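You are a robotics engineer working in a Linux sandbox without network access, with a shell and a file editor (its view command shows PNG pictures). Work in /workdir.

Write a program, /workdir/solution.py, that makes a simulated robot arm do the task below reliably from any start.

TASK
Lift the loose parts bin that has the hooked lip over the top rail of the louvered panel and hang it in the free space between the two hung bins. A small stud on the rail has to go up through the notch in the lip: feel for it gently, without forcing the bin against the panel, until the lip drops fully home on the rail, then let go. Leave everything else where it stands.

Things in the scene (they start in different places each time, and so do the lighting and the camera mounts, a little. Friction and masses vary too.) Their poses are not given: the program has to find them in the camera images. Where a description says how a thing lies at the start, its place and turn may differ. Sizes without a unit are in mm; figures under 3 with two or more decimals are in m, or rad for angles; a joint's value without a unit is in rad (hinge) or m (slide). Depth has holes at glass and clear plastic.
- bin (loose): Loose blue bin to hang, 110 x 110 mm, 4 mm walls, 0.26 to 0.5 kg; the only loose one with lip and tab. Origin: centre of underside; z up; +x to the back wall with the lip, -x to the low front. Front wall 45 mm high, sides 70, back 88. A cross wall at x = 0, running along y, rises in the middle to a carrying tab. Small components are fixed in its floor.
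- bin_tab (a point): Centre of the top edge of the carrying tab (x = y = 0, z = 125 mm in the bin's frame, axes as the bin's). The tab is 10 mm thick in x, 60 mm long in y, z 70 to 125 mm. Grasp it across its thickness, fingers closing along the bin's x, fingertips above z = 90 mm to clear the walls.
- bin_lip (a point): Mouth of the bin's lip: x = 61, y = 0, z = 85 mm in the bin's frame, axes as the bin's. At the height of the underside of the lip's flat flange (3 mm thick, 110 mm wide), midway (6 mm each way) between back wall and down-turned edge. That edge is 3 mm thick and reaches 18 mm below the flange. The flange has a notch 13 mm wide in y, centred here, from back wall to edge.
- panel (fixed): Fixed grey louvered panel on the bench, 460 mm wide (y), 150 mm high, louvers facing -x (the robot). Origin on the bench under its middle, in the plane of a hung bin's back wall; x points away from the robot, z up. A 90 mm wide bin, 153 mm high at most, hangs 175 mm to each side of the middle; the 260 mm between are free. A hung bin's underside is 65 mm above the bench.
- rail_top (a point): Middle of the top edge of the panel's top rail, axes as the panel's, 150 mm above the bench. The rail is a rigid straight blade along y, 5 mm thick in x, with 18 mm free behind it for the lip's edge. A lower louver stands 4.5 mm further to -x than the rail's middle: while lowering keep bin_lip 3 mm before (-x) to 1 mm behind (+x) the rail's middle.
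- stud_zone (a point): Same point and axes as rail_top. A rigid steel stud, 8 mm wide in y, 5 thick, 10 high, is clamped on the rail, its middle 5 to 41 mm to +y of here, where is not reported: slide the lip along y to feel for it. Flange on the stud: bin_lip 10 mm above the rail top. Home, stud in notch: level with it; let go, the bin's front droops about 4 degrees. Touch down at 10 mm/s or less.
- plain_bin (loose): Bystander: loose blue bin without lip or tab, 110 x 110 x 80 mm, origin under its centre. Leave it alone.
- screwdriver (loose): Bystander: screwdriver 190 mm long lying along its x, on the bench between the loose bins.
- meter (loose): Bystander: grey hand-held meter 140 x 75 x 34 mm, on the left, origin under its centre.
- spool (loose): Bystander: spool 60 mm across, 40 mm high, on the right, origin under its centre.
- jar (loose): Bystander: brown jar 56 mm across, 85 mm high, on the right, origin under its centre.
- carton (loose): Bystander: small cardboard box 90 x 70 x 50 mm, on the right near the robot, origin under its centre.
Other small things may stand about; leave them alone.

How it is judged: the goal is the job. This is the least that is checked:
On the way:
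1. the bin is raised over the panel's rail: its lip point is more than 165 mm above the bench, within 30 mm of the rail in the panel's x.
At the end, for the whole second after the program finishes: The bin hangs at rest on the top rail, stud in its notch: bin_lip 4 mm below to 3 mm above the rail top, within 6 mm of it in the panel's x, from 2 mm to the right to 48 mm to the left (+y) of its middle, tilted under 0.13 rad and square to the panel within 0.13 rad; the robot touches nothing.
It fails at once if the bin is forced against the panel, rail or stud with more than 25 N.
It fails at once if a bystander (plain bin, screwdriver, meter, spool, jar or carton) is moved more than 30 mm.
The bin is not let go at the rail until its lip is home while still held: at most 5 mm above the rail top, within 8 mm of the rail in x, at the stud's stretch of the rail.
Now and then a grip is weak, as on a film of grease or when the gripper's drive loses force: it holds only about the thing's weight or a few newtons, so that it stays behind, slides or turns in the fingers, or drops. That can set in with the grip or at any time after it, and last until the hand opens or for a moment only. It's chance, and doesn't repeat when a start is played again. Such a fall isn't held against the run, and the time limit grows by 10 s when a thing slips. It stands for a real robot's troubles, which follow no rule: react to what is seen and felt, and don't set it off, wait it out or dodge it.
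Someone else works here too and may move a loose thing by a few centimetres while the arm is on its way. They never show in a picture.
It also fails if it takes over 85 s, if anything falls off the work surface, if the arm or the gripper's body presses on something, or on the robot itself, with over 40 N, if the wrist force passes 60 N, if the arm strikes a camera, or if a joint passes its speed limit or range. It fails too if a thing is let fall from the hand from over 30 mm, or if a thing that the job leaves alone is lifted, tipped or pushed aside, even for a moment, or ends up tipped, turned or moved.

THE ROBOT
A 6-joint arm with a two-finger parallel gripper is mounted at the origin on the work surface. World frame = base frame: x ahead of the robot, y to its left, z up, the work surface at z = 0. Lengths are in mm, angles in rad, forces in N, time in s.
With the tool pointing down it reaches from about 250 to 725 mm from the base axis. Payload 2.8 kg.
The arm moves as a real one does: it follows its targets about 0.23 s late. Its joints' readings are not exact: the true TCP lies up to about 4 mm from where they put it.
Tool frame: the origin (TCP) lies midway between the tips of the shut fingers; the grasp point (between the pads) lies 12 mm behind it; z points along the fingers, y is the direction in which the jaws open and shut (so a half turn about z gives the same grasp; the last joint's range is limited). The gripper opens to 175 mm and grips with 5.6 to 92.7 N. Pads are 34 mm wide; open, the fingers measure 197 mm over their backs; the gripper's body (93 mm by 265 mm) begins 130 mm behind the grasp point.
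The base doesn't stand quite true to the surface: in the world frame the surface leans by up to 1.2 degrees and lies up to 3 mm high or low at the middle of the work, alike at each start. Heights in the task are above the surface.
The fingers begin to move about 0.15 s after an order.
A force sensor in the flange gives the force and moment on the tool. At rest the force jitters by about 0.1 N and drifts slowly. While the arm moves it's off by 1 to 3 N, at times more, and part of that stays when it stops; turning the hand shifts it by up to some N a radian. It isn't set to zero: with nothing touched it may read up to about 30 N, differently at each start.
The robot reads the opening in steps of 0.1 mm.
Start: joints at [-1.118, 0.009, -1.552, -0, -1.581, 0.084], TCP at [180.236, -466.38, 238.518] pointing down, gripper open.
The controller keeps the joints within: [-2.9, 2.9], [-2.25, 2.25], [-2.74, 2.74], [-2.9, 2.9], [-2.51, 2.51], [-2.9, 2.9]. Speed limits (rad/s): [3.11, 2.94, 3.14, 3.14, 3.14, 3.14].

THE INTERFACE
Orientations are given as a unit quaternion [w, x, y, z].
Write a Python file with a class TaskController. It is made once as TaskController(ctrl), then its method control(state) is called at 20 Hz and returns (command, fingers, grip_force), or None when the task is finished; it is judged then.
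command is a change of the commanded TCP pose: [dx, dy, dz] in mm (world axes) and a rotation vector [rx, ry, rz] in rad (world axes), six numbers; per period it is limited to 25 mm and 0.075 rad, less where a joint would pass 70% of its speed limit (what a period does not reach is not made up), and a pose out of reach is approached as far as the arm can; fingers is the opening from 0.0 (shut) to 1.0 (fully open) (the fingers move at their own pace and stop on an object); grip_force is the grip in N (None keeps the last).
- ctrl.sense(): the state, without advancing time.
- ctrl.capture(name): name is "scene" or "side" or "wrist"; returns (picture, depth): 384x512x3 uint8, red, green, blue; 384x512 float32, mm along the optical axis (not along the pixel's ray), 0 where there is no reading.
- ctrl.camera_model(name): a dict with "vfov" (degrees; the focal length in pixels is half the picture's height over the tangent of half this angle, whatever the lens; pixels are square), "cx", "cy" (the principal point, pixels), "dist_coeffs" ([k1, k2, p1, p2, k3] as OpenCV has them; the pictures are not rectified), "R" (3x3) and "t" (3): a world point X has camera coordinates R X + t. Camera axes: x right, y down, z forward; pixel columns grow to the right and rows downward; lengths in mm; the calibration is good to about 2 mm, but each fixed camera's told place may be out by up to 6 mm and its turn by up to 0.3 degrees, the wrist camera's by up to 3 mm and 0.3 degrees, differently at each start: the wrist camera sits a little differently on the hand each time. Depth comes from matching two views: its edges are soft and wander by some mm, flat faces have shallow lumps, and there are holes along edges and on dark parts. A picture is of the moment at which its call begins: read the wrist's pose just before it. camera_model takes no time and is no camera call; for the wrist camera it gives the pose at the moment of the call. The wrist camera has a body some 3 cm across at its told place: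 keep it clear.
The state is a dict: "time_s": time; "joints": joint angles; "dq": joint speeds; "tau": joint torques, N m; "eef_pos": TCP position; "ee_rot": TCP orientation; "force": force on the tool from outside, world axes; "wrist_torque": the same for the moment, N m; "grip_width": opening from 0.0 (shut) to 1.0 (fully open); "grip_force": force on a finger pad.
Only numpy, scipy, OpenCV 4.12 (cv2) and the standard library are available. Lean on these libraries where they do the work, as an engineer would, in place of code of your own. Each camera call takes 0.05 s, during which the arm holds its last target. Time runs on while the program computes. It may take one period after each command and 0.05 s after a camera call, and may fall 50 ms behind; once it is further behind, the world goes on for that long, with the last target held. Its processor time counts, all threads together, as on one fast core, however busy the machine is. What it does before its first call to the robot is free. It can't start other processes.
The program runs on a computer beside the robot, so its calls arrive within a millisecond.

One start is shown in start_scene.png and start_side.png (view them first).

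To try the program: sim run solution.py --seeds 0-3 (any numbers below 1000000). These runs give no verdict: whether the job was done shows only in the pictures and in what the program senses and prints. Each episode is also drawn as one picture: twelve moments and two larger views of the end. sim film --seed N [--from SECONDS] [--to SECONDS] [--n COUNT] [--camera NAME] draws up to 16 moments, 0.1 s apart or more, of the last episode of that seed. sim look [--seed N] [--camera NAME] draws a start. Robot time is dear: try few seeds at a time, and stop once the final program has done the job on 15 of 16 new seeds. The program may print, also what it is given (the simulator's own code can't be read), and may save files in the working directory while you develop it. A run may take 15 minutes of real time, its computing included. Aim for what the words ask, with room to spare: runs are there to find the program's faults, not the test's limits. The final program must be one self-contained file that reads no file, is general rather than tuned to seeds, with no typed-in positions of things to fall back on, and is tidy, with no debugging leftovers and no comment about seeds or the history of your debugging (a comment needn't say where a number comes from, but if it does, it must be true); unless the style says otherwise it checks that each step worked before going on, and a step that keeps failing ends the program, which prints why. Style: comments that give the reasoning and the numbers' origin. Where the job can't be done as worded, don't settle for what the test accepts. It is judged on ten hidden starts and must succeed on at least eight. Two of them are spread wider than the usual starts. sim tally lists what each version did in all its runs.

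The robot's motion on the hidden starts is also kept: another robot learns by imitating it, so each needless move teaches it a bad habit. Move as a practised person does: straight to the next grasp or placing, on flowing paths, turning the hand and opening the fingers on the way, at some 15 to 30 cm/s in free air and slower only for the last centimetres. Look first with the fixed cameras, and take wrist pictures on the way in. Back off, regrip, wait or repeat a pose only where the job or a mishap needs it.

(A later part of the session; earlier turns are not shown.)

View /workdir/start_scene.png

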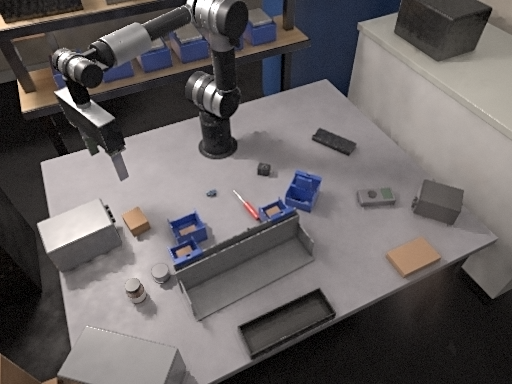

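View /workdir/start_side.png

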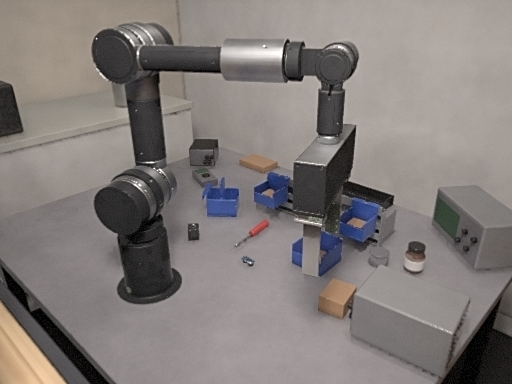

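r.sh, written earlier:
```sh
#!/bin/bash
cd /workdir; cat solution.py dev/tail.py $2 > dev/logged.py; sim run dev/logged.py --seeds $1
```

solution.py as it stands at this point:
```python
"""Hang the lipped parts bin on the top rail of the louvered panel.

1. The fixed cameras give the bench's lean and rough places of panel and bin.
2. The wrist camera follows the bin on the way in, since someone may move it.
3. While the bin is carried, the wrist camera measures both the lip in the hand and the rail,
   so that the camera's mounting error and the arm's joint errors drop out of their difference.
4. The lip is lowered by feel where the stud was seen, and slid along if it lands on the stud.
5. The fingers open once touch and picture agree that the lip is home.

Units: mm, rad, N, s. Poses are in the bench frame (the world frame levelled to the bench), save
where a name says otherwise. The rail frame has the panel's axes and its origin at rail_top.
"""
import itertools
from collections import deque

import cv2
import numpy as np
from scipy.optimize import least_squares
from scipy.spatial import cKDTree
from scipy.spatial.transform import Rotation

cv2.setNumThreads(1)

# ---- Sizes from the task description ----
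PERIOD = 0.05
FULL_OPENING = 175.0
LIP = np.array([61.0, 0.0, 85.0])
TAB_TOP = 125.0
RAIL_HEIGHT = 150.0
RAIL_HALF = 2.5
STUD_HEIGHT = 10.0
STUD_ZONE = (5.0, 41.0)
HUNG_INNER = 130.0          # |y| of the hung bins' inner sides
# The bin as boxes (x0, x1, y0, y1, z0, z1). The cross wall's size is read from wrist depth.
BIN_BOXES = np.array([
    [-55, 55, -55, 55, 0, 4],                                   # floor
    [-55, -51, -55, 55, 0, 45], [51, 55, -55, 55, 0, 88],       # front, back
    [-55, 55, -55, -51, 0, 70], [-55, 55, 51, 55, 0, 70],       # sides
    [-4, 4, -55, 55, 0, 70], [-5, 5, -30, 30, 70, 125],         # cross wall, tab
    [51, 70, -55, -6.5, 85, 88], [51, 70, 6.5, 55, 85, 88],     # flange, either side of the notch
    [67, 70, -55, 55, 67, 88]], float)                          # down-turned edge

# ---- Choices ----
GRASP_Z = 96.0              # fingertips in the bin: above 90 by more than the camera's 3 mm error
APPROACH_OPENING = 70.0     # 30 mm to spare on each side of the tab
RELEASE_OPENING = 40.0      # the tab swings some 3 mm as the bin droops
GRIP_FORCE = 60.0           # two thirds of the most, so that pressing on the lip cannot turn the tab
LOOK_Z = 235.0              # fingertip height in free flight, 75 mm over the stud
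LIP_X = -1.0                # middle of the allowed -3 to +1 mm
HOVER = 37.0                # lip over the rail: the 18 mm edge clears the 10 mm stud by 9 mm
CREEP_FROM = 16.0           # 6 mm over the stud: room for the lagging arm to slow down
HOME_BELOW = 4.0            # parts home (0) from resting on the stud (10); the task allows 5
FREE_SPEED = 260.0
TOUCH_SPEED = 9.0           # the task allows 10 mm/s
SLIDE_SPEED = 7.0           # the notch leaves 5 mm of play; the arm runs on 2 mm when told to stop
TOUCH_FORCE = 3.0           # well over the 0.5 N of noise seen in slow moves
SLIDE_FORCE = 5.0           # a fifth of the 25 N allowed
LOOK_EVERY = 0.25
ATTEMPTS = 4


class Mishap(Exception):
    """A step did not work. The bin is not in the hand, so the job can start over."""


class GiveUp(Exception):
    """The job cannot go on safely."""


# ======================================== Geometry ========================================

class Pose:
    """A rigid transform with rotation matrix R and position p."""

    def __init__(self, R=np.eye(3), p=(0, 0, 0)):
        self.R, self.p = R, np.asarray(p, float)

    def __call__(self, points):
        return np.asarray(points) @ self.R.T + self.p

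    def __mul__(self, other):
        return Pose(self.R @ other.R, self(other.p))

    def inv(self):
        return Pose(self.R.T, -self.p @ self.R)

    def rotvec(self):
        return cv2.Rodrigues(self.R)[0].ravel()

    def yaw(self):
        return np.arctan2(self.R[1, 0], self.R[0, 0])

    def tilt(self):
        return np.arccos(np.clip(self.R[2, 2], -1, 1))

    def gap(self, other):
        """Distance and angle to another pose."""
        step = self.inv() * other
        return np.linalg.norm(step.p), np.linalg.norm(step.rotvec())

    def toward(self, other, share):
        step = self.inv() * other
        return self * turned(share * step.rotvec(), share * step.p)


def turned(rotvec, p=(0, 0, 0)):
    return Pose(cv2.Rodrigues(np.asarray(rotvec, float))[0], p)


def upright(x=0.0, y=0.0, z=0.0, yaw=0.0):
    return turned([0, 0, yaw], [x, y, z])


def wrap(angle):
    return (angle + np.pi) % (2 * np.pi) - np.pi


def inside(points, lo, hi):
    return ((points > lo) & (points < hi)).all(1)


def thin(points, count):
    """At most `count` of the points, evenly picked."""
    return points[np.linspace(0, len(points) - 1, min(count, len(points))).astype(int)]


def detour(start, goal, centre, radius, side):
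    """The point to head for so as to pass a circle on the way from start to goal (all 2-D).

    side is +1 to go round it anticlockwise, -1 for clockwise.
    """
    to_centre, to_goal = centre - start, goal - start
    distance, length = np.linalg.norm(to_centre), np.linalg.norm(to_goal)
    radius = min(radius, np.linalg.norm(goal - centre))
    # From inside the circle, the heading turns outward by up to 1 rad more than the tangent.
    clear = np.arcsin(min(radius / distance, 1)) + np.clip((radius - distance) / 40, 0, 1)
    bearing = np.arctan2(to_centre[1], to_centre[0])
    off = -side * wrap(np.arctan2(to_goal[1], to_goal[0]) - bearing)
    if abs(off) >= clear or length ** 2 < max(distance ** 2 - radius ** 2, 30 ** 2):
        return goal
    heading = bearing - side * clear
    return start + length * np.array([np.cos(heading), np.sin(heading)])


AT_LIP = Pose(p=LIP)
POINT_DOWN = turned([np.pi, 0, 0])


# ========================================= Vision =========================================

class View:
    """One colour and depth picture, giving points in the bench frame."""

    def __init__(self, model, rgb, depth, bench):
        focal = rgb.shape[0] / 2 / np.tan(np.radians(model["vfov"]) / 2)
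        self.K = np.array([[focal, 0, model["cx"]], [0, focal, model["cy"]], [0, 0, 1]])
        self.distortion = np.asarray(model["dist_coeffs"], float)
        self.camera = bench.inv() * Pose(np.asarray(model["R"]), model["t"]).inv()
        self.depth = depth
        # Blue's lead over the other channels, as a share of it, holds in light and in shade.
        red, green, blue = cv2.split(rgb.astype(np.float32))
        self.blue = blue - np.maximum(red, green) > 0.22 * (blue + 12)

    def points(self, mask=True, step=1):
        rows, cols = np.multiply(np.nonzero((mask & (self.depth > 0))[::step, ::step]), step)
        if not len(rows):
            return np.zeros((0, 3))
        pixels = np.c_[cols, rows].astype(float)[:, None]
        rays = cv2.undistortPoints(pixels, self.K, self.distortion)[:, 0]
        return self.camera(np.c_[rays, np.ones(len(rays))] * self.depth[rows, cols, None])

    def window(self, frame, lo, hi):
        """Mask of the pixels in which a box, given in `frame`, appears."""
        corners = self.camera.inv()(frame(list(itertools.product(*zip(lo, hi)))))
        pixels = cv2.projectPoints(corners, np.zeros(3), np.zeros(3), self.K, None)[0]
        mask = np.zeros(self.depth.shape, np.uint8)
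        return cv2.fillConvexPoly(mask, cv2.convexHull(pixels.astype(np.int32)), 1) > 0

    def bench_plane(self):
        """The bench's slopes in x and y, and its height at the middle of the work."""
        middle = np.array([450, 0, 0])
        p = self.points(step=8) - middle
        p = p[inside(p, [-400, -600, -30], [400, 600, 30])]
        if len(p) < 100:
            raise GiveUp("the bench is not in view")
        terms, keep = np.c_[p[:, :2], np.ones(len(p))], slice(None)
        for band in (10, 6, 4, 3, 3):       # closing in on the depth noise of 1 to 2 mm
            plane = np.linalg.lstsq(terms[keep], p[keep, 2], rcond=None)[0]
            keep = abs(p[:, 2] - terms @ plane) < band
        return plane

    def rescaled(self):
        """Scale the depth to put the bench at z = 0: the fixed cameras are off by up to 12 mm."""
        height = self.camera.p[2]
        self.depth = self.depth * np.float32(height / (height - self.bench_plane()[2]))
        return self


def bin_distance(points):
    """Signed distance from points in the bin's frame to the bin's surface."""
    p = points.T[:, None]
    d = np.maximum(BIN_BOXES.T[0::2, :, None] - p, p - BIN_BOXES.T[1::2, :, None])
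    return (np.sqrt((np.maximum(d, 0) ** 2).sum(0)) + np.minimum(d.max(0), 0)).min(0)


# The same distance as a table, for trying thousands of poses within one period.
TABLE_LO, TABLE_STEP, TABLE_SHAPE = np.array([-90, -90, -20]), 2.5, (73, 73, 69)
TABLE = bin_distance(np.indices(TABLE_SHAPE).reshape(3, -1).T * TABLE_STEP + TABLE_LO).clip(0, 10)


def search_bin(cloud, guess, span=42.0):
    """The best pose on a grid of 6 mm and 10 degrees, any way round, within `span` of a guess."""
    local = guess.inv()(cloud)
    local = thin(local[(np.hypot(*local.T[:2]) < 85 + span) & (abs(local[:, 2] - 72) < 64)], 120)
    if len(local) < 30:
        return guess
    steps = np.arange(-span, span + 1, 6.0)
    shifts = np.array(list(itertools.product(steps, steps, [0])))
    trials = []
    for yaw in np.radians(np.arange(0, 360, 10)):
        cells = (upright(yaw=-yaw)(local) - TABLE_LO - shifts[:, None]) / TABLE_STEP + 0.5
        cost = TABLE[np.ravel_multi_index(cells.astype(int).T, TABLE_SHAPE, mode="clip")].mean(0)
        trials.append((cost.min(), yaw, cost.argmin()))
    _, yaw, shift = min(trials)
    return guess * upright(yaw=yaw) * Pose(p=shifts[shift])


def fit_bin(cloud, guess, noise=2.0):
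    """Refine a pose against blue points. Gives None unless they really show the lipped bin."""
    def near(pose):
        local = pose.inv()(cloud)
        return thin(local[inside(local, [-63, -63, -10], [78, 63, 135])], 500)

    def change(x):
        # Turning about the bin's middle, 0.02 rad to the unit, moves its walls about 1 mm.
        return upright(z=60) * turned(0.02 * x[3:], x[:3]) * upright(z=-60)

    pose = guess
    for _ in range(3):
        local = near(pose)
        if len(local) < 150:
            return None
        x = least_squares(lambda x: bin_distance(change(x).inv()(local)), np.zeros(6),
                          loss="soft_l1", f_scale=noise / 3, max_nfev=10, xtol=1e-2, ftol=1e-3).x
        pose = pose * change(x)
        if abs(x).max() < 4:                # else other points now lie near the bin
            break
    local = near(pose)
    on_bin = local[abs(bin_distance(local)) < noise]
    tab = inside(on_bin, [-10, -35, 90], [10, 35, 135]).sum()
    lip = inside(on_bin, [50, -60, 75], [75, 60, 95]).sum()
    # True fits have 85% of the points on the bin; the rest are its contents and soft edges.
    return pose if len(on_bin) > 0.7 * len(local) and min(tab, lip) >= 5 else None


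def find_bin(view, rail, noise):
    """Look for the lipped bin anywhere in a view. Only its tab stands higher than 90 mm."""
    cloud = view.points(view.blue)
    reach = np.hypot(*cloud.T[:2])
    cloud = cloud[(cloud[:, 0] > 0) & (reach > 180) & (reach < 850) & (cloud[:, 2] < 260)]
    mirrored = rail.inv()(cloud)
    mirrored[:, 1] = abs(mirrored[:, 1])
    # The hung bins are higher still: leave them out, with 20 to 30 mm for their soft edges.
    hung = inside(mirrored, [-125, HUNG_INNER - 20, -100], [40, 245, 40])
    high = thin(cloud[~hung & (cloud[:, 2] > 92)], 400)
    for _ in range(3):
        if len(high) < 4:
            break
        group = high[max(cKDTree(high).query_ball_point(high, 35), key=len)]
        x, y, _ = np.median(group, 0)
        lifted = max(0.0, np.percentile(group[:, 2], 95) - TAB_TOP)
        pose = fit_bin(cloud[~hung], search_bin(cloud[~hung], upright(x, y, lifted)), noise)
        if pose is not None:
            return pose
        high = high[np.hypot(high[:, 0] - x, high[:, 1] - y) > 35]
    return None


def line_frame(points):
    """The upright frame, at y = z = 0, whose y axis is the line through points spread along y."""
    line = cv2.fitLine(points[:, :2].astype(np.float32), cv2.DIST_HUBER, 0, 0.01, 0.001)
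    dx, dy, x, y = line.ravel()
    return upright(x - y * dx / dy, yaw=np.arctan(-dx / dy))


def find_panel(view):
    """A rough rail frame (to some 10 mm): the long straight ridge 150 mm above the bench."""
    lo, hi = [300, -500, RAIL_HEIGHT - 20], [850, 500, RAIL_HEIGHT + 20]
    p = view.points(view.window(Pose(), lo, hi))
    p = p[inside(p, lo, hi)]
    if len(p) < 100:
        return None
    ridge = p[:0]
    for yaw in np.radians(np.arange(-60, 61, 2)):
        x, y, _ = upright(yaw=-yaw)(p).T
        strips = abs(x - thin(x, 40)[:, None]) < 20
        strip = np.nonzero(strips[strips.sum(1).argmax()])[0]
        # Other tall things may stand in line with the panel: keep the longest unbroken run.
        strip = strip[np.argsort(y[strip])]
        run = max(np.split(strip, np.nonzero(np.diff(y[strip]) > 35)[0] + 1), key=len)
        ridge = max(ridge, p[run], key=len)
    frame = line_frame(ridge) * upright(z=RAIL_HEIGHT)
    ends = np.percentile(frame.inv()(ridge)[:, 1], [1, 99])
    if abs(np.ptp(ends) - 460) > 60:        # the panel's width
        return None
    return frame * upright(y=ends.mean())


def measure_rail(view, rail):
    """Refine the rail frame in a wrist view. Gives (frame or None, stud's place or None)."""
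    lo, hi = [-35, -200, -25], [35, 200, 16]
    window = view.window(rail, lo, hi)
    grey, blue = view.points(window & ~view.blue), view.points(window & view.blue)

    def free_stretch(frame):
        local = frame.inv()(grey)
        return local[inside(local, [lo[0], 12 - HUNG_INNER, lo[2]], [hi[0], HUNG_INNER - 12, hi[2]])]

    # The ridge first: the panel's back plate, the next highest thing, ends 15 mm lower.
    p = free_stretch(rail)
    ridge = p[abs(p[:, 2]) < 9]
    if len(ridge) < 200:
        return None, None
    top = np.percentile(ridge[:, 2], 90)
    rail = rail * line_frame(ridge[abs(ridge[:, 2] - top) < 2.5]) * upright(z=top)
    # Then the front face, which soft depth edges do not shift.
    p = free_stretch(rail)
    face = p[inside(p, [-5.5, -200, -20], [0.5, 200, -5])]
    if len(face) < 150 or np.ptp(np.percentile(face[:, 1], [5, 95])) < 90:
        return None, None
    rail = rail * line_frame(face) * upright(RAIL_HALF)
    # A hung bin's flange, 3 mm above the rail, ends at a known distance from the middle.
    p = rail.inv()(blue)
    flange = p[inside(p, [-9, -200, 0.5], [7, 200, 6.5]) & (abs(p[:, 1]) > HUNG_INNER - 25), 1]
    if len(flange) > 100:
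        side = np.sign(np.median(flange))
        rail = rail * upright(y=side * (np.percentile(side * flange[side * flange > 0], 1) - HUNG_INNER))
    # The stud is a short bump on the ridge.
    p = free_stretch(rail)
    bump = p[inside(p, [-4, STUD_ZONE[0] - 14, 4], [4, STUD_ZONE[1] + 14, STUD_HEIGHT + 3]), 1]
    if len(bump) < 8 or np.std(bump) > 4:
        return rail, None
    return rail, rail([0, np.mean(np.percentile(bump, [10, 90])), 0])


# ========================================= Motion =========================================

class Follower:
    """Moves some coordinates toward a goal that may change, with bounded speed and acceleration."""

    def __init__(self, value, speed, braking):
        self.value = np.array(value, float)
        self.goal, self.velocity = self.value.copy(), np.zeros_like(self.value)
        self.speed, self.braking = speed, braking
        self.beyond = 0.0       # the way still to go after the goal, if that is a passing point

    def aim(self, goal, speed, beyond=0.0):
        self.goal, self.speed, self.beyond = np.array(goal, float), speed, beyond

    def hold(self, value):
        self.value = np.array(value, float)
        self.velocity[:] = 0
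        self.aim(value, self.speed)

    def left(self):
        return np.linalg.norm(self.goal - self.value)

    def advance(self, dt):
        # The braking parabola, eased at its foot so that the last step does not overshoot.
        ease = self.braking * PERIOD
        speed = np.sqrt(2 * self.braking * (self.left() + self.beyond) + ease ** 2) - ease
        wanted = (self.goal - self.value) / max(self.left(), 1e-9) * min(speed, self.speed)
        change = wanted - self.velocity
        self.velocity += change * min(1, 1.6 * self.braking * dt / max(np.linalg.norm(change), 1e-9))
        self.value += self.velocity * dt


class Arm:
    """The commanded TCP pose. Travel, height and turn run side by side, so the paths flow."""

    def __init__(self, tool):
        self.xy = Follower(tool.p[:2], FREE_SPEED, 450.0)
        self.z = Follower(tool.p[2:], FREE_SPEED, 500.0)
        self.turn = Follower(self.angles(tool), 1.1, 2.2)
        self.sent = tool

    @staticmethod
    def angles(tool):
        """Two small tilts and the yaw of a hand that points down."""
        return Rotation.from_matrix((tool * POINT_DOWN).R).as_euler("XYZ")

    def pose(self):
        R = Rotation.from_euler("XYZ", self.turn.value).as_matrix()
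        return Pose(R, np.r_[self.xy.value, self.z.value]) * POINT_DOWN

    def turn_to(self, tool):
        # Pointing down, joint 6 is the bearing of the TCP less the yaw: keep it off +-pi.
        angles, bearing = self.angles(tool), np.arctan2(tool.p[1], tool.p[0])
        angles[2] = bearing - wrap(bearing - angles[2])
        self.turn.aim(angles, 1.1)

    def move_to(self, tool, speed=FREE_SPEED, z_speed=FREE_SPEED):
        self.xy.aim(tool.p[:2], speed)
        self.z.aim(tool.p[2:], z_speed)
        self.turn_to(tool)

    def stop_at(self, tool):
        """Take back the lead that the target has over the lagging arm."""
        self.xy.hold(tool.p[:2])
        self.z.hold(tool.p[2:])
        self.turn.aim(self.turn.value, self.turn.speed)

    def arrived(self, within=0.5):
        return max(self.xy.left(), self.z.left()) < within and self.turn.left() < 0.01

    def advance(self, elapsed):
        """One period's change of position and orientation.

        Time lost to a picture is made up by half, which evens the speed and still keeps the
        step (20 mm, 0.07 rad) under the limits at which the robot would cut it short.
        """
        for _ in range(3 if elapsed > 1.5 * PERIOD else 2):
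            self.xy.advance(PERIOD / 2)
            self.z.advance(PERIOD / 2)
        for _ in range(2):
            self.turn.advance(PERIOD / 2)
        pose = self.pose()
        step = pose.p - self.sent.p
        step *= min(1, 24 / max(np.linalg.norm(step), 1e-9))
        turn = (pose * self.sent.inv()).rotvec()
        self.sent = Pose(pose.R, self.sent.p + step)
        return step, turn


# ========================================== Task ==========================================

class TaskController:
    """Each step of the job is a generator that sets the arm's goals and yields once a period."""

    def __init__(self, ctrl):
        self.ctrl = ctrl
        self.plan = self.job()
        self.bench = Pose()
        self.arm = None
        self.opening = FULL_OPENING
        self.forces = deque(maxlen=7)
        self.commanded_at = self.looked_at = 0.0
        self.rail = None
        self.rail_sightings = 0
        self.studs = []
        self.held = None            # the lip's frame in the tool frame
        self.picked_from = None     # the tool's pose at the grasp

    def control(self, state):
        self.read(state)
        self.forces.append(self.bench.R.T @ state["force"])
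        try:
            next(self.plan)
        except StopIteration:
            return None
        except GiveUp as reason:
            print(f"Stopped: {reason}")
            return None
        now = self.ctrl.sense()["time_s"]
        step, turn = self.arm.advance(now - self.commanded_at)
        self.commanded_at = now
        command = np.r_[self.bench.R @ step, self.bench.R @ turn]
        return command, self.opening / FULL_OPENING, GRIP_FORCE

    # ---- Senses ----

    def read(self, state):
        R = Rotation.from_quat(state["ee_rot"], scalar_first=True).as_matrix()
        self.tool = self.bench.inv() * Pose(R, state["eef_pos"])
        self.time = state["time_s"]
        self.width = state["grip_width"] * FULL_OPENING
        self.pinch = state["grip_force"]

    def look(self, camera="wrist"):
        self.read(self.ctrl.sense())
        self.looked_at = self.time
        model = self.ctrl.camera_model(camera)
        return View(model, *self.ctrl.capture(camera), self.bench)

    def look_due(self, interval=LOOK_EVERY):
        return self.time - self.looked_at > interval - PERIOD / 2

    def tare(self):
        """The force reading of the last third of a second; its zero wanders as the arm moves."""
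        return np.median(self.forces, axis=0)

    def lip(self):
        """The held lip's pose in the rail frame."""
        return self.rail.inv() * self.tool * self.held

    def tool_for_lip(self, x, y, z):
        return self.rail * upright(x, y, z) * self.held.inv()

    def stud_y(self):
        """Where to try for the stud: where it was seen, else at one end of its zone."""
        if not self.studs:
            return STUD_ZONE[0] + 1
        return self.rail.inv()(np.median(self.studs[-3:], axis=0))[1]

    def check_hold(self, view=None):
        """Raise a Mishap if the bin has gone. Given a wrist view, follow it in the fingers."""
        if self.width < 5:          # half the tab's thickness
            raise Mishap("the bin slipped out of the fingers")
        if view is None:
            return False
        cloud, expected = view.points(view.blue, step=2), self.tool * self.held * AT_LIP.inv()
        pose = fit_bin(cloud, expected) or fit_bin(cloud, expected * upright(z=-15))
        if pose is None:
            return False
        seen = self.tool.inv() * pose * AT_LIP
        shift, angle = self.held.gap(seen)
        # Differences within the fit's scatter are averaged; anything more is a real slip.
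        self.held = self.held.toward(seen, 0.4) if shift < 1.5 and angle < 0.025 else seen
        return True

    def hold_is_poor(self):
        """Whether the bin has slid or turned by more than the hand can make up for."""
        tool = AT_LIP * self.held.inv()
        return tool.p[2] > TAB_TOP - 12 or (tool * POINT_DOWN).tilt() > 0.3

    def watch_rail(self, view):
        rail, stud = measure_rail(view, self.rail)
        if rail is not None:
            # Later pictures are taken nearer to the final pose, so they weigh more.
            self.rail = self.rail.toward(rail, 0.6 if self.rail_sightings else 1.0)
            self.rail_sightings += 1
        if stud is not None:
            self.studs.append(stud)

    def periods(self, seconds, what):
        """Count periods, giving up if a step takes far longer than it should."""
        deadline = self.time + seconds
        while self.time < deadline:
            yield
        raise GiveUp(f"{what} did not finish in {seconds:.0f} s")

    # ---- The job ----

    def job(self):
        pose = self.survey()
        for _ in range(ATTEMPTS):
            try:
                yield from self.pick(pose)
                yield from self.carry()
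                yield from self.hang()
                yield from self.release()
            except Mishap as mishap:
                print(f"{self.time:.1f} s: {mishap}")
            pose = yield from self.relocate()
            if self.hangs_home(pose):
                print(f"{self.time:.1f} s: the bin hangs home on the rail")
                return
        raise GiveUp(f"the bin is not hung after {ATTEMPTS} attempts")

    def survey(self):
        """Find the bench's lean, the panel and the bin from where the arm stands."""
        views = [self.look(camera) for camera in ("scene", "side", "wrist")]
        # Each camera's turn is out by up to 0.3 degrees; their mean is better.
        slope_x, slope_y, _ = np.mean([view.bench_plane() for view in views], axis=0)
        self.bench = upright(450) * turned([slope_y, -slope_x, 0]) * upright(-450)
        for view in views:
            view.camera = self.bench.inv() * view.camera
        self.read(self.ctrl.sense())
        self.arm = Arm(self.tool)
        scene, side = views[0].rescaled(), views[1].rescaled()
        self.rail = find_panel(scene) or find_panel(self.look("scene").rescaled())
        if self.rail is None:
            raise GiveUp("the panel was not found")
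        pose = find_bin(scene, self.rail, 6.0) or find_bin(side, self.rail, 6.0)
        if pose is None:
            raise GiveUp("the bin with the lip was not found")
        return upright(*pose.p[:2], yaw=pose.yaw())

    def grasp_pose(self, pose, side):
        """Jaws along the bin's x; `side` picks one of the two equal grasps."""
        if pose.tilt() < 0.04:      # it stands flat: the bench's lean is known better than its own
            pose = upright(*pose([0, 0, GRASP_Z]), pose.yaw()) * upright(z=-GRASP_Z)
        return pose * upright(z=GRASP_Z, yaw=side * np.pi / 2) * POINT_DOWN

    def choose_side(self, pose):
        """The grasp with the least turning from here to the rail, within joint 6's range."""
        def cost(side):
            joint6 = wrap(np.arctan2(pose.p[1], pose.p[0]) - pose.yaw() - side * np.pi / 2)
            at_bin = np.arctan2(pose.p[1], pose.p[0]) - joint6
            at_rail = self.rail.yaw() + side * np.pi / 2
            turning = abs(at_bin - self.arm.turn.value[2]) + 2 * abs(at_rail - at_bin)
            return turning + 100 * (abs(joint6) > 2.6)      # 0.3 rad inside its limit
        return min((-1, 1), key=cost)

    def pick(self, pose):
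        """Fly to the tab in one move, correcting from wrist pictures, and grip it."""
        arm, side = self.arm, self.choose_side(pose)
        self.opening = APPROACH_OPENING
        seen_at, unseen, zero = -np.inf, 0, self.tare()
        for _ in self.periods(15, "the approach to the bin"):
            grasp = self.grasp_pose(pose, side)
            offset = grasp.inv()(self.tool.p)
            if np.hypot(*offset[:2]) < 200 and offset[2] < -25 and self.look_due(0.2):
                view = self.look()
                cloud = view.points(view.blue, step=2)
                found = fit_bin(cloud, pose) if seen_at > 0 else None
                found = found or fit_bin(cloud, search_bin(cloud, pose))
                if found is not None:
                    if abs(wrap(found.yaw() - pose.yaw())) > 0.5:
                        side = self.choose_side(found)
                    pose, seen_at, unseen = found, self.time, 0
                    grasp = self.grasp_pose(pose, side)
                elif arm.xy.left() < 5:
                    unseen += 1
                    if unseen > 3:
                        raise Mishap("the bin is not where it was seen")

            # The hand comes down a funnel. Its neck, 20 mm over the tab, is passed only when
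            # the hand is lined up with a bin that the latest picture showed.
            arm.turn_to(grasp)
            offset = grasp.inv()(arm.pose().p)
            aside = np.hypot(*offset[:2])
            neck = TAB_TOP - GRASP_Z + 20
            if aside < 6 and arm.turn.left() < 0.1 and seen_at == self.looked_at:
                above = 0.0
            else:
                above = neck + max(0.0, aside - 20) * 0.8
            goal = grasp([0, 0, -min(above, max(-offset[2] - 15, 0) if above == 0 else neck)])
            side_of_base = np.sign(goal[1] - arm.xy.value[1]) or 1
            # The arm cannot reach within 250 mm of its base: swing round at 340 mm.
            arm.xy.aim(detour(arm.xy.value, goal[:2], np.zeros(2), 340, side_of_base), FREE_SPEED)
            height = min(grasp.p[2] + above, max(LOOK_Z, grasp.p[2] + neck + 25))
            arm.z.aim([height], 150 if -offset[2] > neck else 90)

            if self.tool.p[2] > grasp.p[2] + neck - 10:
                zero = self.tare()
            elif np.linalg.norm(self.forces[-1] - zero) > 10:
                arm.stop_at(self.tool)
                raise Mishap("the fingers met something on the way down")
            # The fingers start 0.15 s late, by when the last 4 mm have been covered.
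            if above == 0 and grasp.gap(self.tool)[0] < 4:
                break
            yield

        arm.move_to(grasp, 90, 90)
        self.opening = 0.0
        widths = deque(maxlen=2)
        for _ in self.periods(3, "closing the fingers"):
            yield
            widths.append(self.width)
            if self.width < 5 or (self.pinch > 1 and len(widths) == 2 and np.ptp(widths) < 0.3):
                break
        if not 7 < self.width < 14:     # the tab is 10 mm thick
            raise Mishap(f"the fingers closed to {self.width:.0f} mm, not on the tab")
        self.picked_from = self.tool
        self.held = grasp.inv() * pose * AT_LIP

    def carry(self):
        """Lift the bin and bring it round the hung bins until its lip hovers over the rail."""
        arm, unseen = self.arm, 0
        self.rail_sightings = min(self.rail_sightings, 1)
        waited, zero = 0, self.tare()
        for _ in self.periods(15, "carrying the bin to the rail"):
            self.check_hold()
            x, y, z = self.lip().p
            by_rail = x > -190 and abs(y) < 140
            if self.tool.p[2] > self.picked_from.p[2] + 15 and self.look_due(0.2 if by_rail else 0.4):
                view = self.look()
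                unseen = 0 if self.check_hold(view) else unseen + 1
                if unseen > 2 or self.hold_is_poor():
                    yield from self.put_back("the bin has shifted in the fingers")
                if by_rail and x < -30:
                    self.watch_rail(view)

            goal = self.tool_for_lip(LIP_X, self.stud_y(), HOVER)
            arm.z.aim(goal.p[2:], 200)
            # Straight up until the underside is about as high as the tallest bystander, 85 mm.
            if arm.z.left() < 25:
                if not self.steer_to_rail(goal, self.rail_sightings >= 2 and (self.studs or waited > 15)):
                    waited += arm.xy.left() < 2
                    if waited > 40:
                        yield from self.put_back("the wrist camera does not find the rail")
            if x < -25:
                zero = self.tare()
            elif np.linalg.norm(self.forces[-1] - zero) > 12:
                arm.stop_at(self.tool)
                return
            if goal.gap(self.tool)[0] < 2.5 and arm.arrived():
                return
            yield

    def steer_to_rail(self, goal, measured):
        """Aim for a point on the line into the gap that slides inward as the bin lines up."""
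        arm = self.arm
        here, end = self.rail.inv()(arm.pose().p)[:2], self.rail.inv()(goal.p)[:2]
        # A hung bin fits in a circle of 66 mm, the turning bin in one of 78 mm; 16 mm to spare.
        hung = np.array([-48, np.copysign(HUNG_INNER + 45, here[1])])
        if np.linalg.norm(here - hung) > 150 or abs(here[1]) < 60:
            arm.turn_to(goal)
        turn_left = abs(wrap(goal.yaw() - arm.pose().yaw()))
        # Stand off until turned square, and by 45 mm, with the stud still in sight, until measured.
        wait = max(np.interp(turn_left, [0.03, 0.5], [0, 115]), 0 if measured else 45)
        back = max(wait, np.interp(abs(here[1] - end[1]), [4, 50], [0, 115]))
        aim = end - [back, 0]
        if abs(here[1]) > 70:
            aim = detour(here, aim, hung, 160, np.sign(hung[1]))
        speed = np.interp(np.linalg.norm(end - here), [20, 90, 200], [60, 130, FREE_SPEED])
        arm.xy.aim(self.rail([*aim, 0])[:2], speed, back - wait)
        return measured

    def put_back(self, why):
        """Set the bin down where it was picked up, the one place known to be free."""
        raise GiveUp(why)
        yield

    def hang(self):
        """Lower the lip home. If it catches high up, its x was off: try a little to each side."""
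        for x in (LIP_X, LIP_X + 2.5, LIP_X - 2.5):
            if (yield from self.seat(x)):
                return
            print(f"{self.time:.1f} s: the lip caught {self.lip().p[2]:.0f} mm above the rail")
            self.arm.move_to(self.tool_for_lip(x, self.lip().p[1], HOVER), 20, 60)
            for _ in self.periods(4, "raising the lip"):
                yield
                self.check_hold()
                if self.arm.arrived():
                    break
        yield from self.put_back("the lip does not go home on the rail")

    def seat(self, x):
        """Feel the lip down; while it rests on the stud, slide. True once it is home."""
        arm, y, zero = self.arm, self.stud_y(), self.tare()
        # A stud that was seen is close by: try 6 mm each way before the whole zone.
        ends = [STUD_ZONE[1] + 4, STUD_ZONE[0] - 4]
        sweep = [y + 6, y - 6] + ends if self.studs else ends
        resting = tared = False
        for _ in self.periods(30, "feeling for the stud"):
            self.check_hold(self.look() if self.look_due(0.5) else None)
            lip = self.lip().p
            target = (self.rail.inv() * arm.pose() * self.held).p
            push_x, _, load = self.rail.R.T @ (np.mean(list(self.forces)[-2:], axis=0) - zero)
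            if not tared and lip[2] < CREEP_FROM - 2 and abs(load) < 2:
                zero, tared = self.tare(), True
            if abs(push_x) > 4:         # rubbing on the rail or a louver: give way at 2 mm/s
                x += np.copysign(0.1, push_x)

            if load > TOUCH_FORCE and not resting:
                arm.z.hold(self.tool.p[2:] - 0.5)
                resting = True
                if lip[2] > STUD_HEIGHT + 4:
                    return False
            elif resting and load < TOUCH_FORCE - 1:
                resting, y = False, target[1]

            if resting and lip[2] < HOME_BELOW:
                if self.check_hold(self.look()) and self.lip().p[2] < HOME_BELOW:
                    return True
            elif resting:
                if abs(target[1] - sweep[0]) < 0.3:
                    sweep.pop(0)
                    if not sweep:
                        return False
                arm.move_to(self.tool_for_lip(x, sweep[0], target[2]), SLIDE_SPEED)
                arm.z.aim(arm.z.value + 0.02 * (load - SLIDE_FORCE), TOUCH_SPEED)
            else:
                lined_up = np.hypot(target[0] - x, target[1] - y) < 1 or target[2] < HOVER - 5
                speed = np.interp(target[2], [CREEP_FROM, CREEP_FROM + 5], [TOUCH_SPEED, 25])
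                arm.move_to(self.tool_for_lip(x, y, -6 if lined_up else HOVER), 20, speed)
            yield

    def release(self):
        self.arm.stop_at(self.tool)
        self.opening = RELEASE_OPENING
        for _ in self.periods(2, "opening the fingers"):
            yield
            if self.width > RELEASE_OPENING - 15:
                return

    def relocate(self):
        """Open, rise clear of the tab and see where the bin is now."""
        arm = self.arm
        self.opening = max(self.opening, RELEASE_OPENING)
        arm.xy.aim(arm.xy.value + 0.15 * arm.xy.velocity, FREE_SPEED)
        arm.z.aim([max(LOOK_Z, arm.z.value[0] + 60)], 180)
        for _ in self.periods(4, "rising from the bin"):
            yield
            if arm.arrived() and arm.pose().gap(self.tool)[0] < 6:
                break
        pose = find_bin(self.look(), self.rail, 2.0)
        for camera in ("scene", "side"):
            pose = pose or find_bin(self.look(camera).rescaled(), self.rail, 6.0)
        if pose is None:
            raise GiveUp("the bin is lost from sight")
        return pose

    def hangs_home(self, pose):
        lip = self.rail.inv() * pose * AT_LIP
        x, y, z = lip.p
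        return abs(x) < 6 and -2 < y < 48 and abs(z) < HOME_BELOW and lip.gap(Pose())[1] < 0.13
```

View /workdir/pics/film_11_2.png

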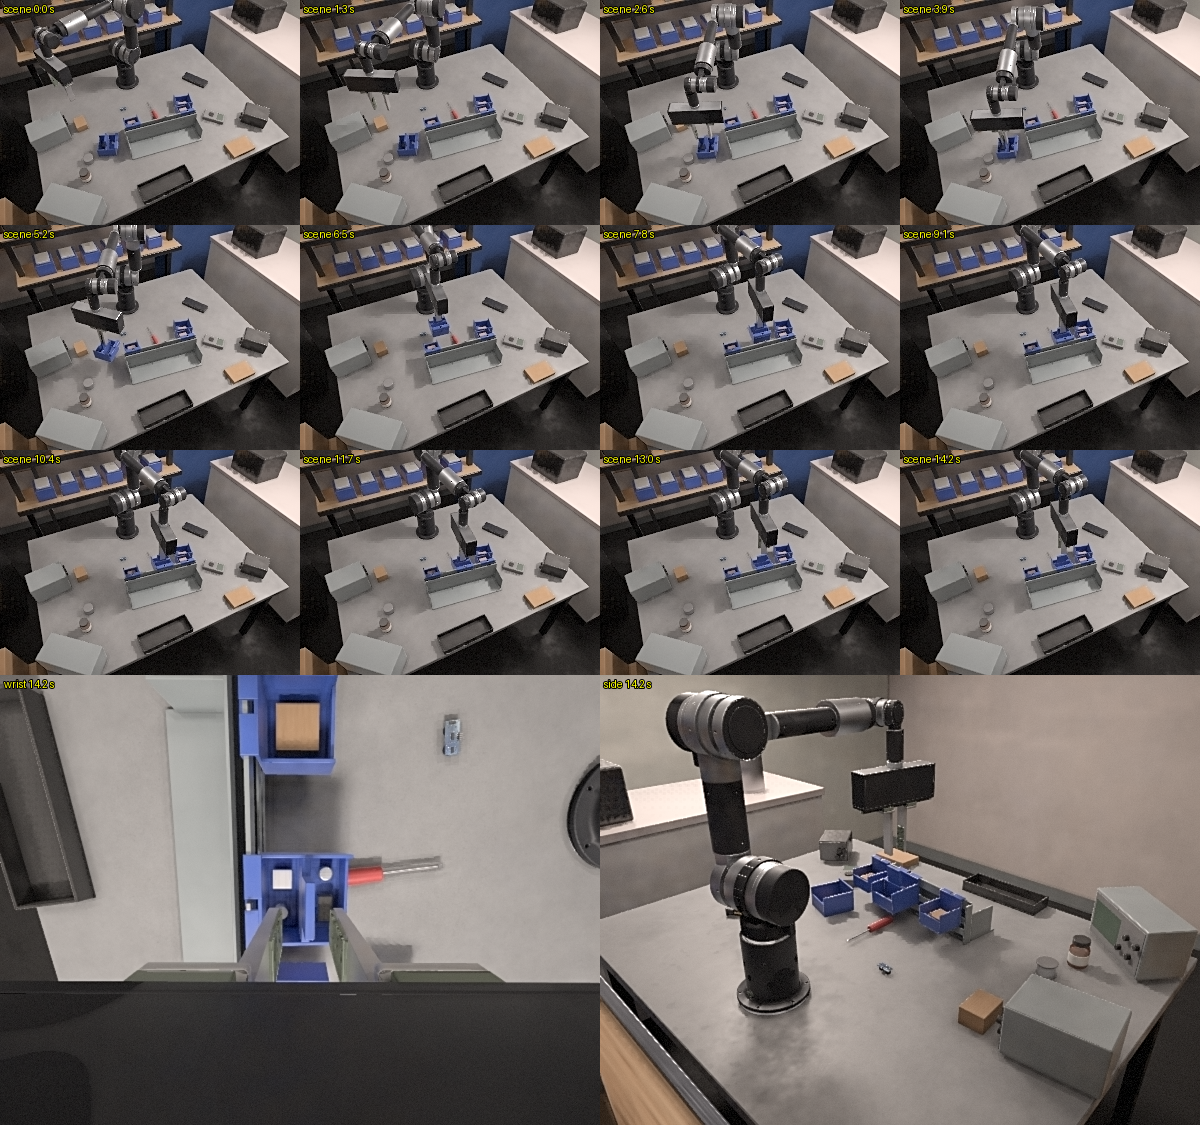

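```bash
cd /workdir; python3 - <<'E'
s=open('solution.py').read()
s=s.replace('''CREEP_FROM = 16.0           # 6 mm over the stud: room for the lagging arm to slow down
''','')
s=s.replace('''TOUCH_SPEED = 9.0           # the task allows 10 mm/s
''','''# Lowering speed by lip height. The arm is stiff downward (12 N/mm, measured) and runs on for
# 0.15 s, so where it may touch, on the stud and at home, 4 mm/s keeps the force under 10 N.
LOWERING_HEIGHTS = (1.8, 3.0, 7.5, 8.5, 12.0, 14.0, 20.0)
LOWERING_SPEEDS = (4.0, 9.0, 9.0, 4.0, 4.0, 10.0, 30.0)
''')
s=s.replace("lip[2] < CREEP_FROM - 2","lip[2] < STUD_HEIGHT + 3")
s=s.replace("np.interp(target[2], [CREEP_FROM, CREEP_FROM + 5], [TOUCH_SPEED, 25])","np.interp(target[2], LOWERING_HEIGHTS, LOWERING_SPEEDS)")
s=s.replace("0.02 * (load - SLIDE_FORCE), TOUCH_SPEED)","0.01 * (load - SLIDE_FORCE), 5)")
s=s.replace("self.tool.p[2:] - 0.5","self.tool.p[2:] - 0.3")
s=s.replace("[20, 90, 200], [60, 130, FREE_SPEED]","[20, 90, 180], [90, 165, FREE_SPEED]").replace("else 90)","else 110)")
open('solution.py','w').write(s)
E
cat > dev/h_off.py <<'E'
_s=Base.stud_y
TaskController.stud_y=lambda s:_s(s)+4
E
cat > dev/h_blind.py <<'E'
_m=measure_rail
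def measure_rail(v,r):
    a,b=_m(v,r)
    if b is not None: print('stud',a.inv()(b)[1])
    return a,None
E
./r.sh 3 dev/h_off.py; ./r.sh 4 dev/h_blind.py
```

```text
seed 3: ran (18.59 s, 0.34 s of it while the program computed)
  peaks (forces smoothed over 0.04 s; joint_speed as a share of its limit): {'wrist_N': 9.66, 'joint_speed': 0.5}; upsets: ['bin was moved 25 mm at 3.0 s']
  printed:
    id 539_2
    17.1 s: the bin hangs home on the rail
seed 3 drawn, picture: /workdir/pics/film_12_3.png
1 run
seed 4: ran (20.14 s, 0.24 s of it while the program computed)
  peaks (forces smoothed over 0.04 s; joint_speed as a share of its limit): {'wrist_N': 9.72, 'joint_speed': 0.25}
  printed:
    id 1341_112
    stud 25.49036673098206
    stud 26.393082972321082
    stud 27.620994788585648
    stud 28.255201277311187
    stud 29.010051126299402
    stud 28.17186155269664
    stud 29.023994031575597
    stud 27.88479198624151
    18.7 s: the bin hangs home on the rail
seed 4 drawn, picture: /workdir/pics/film_13_4.png
1 run
```

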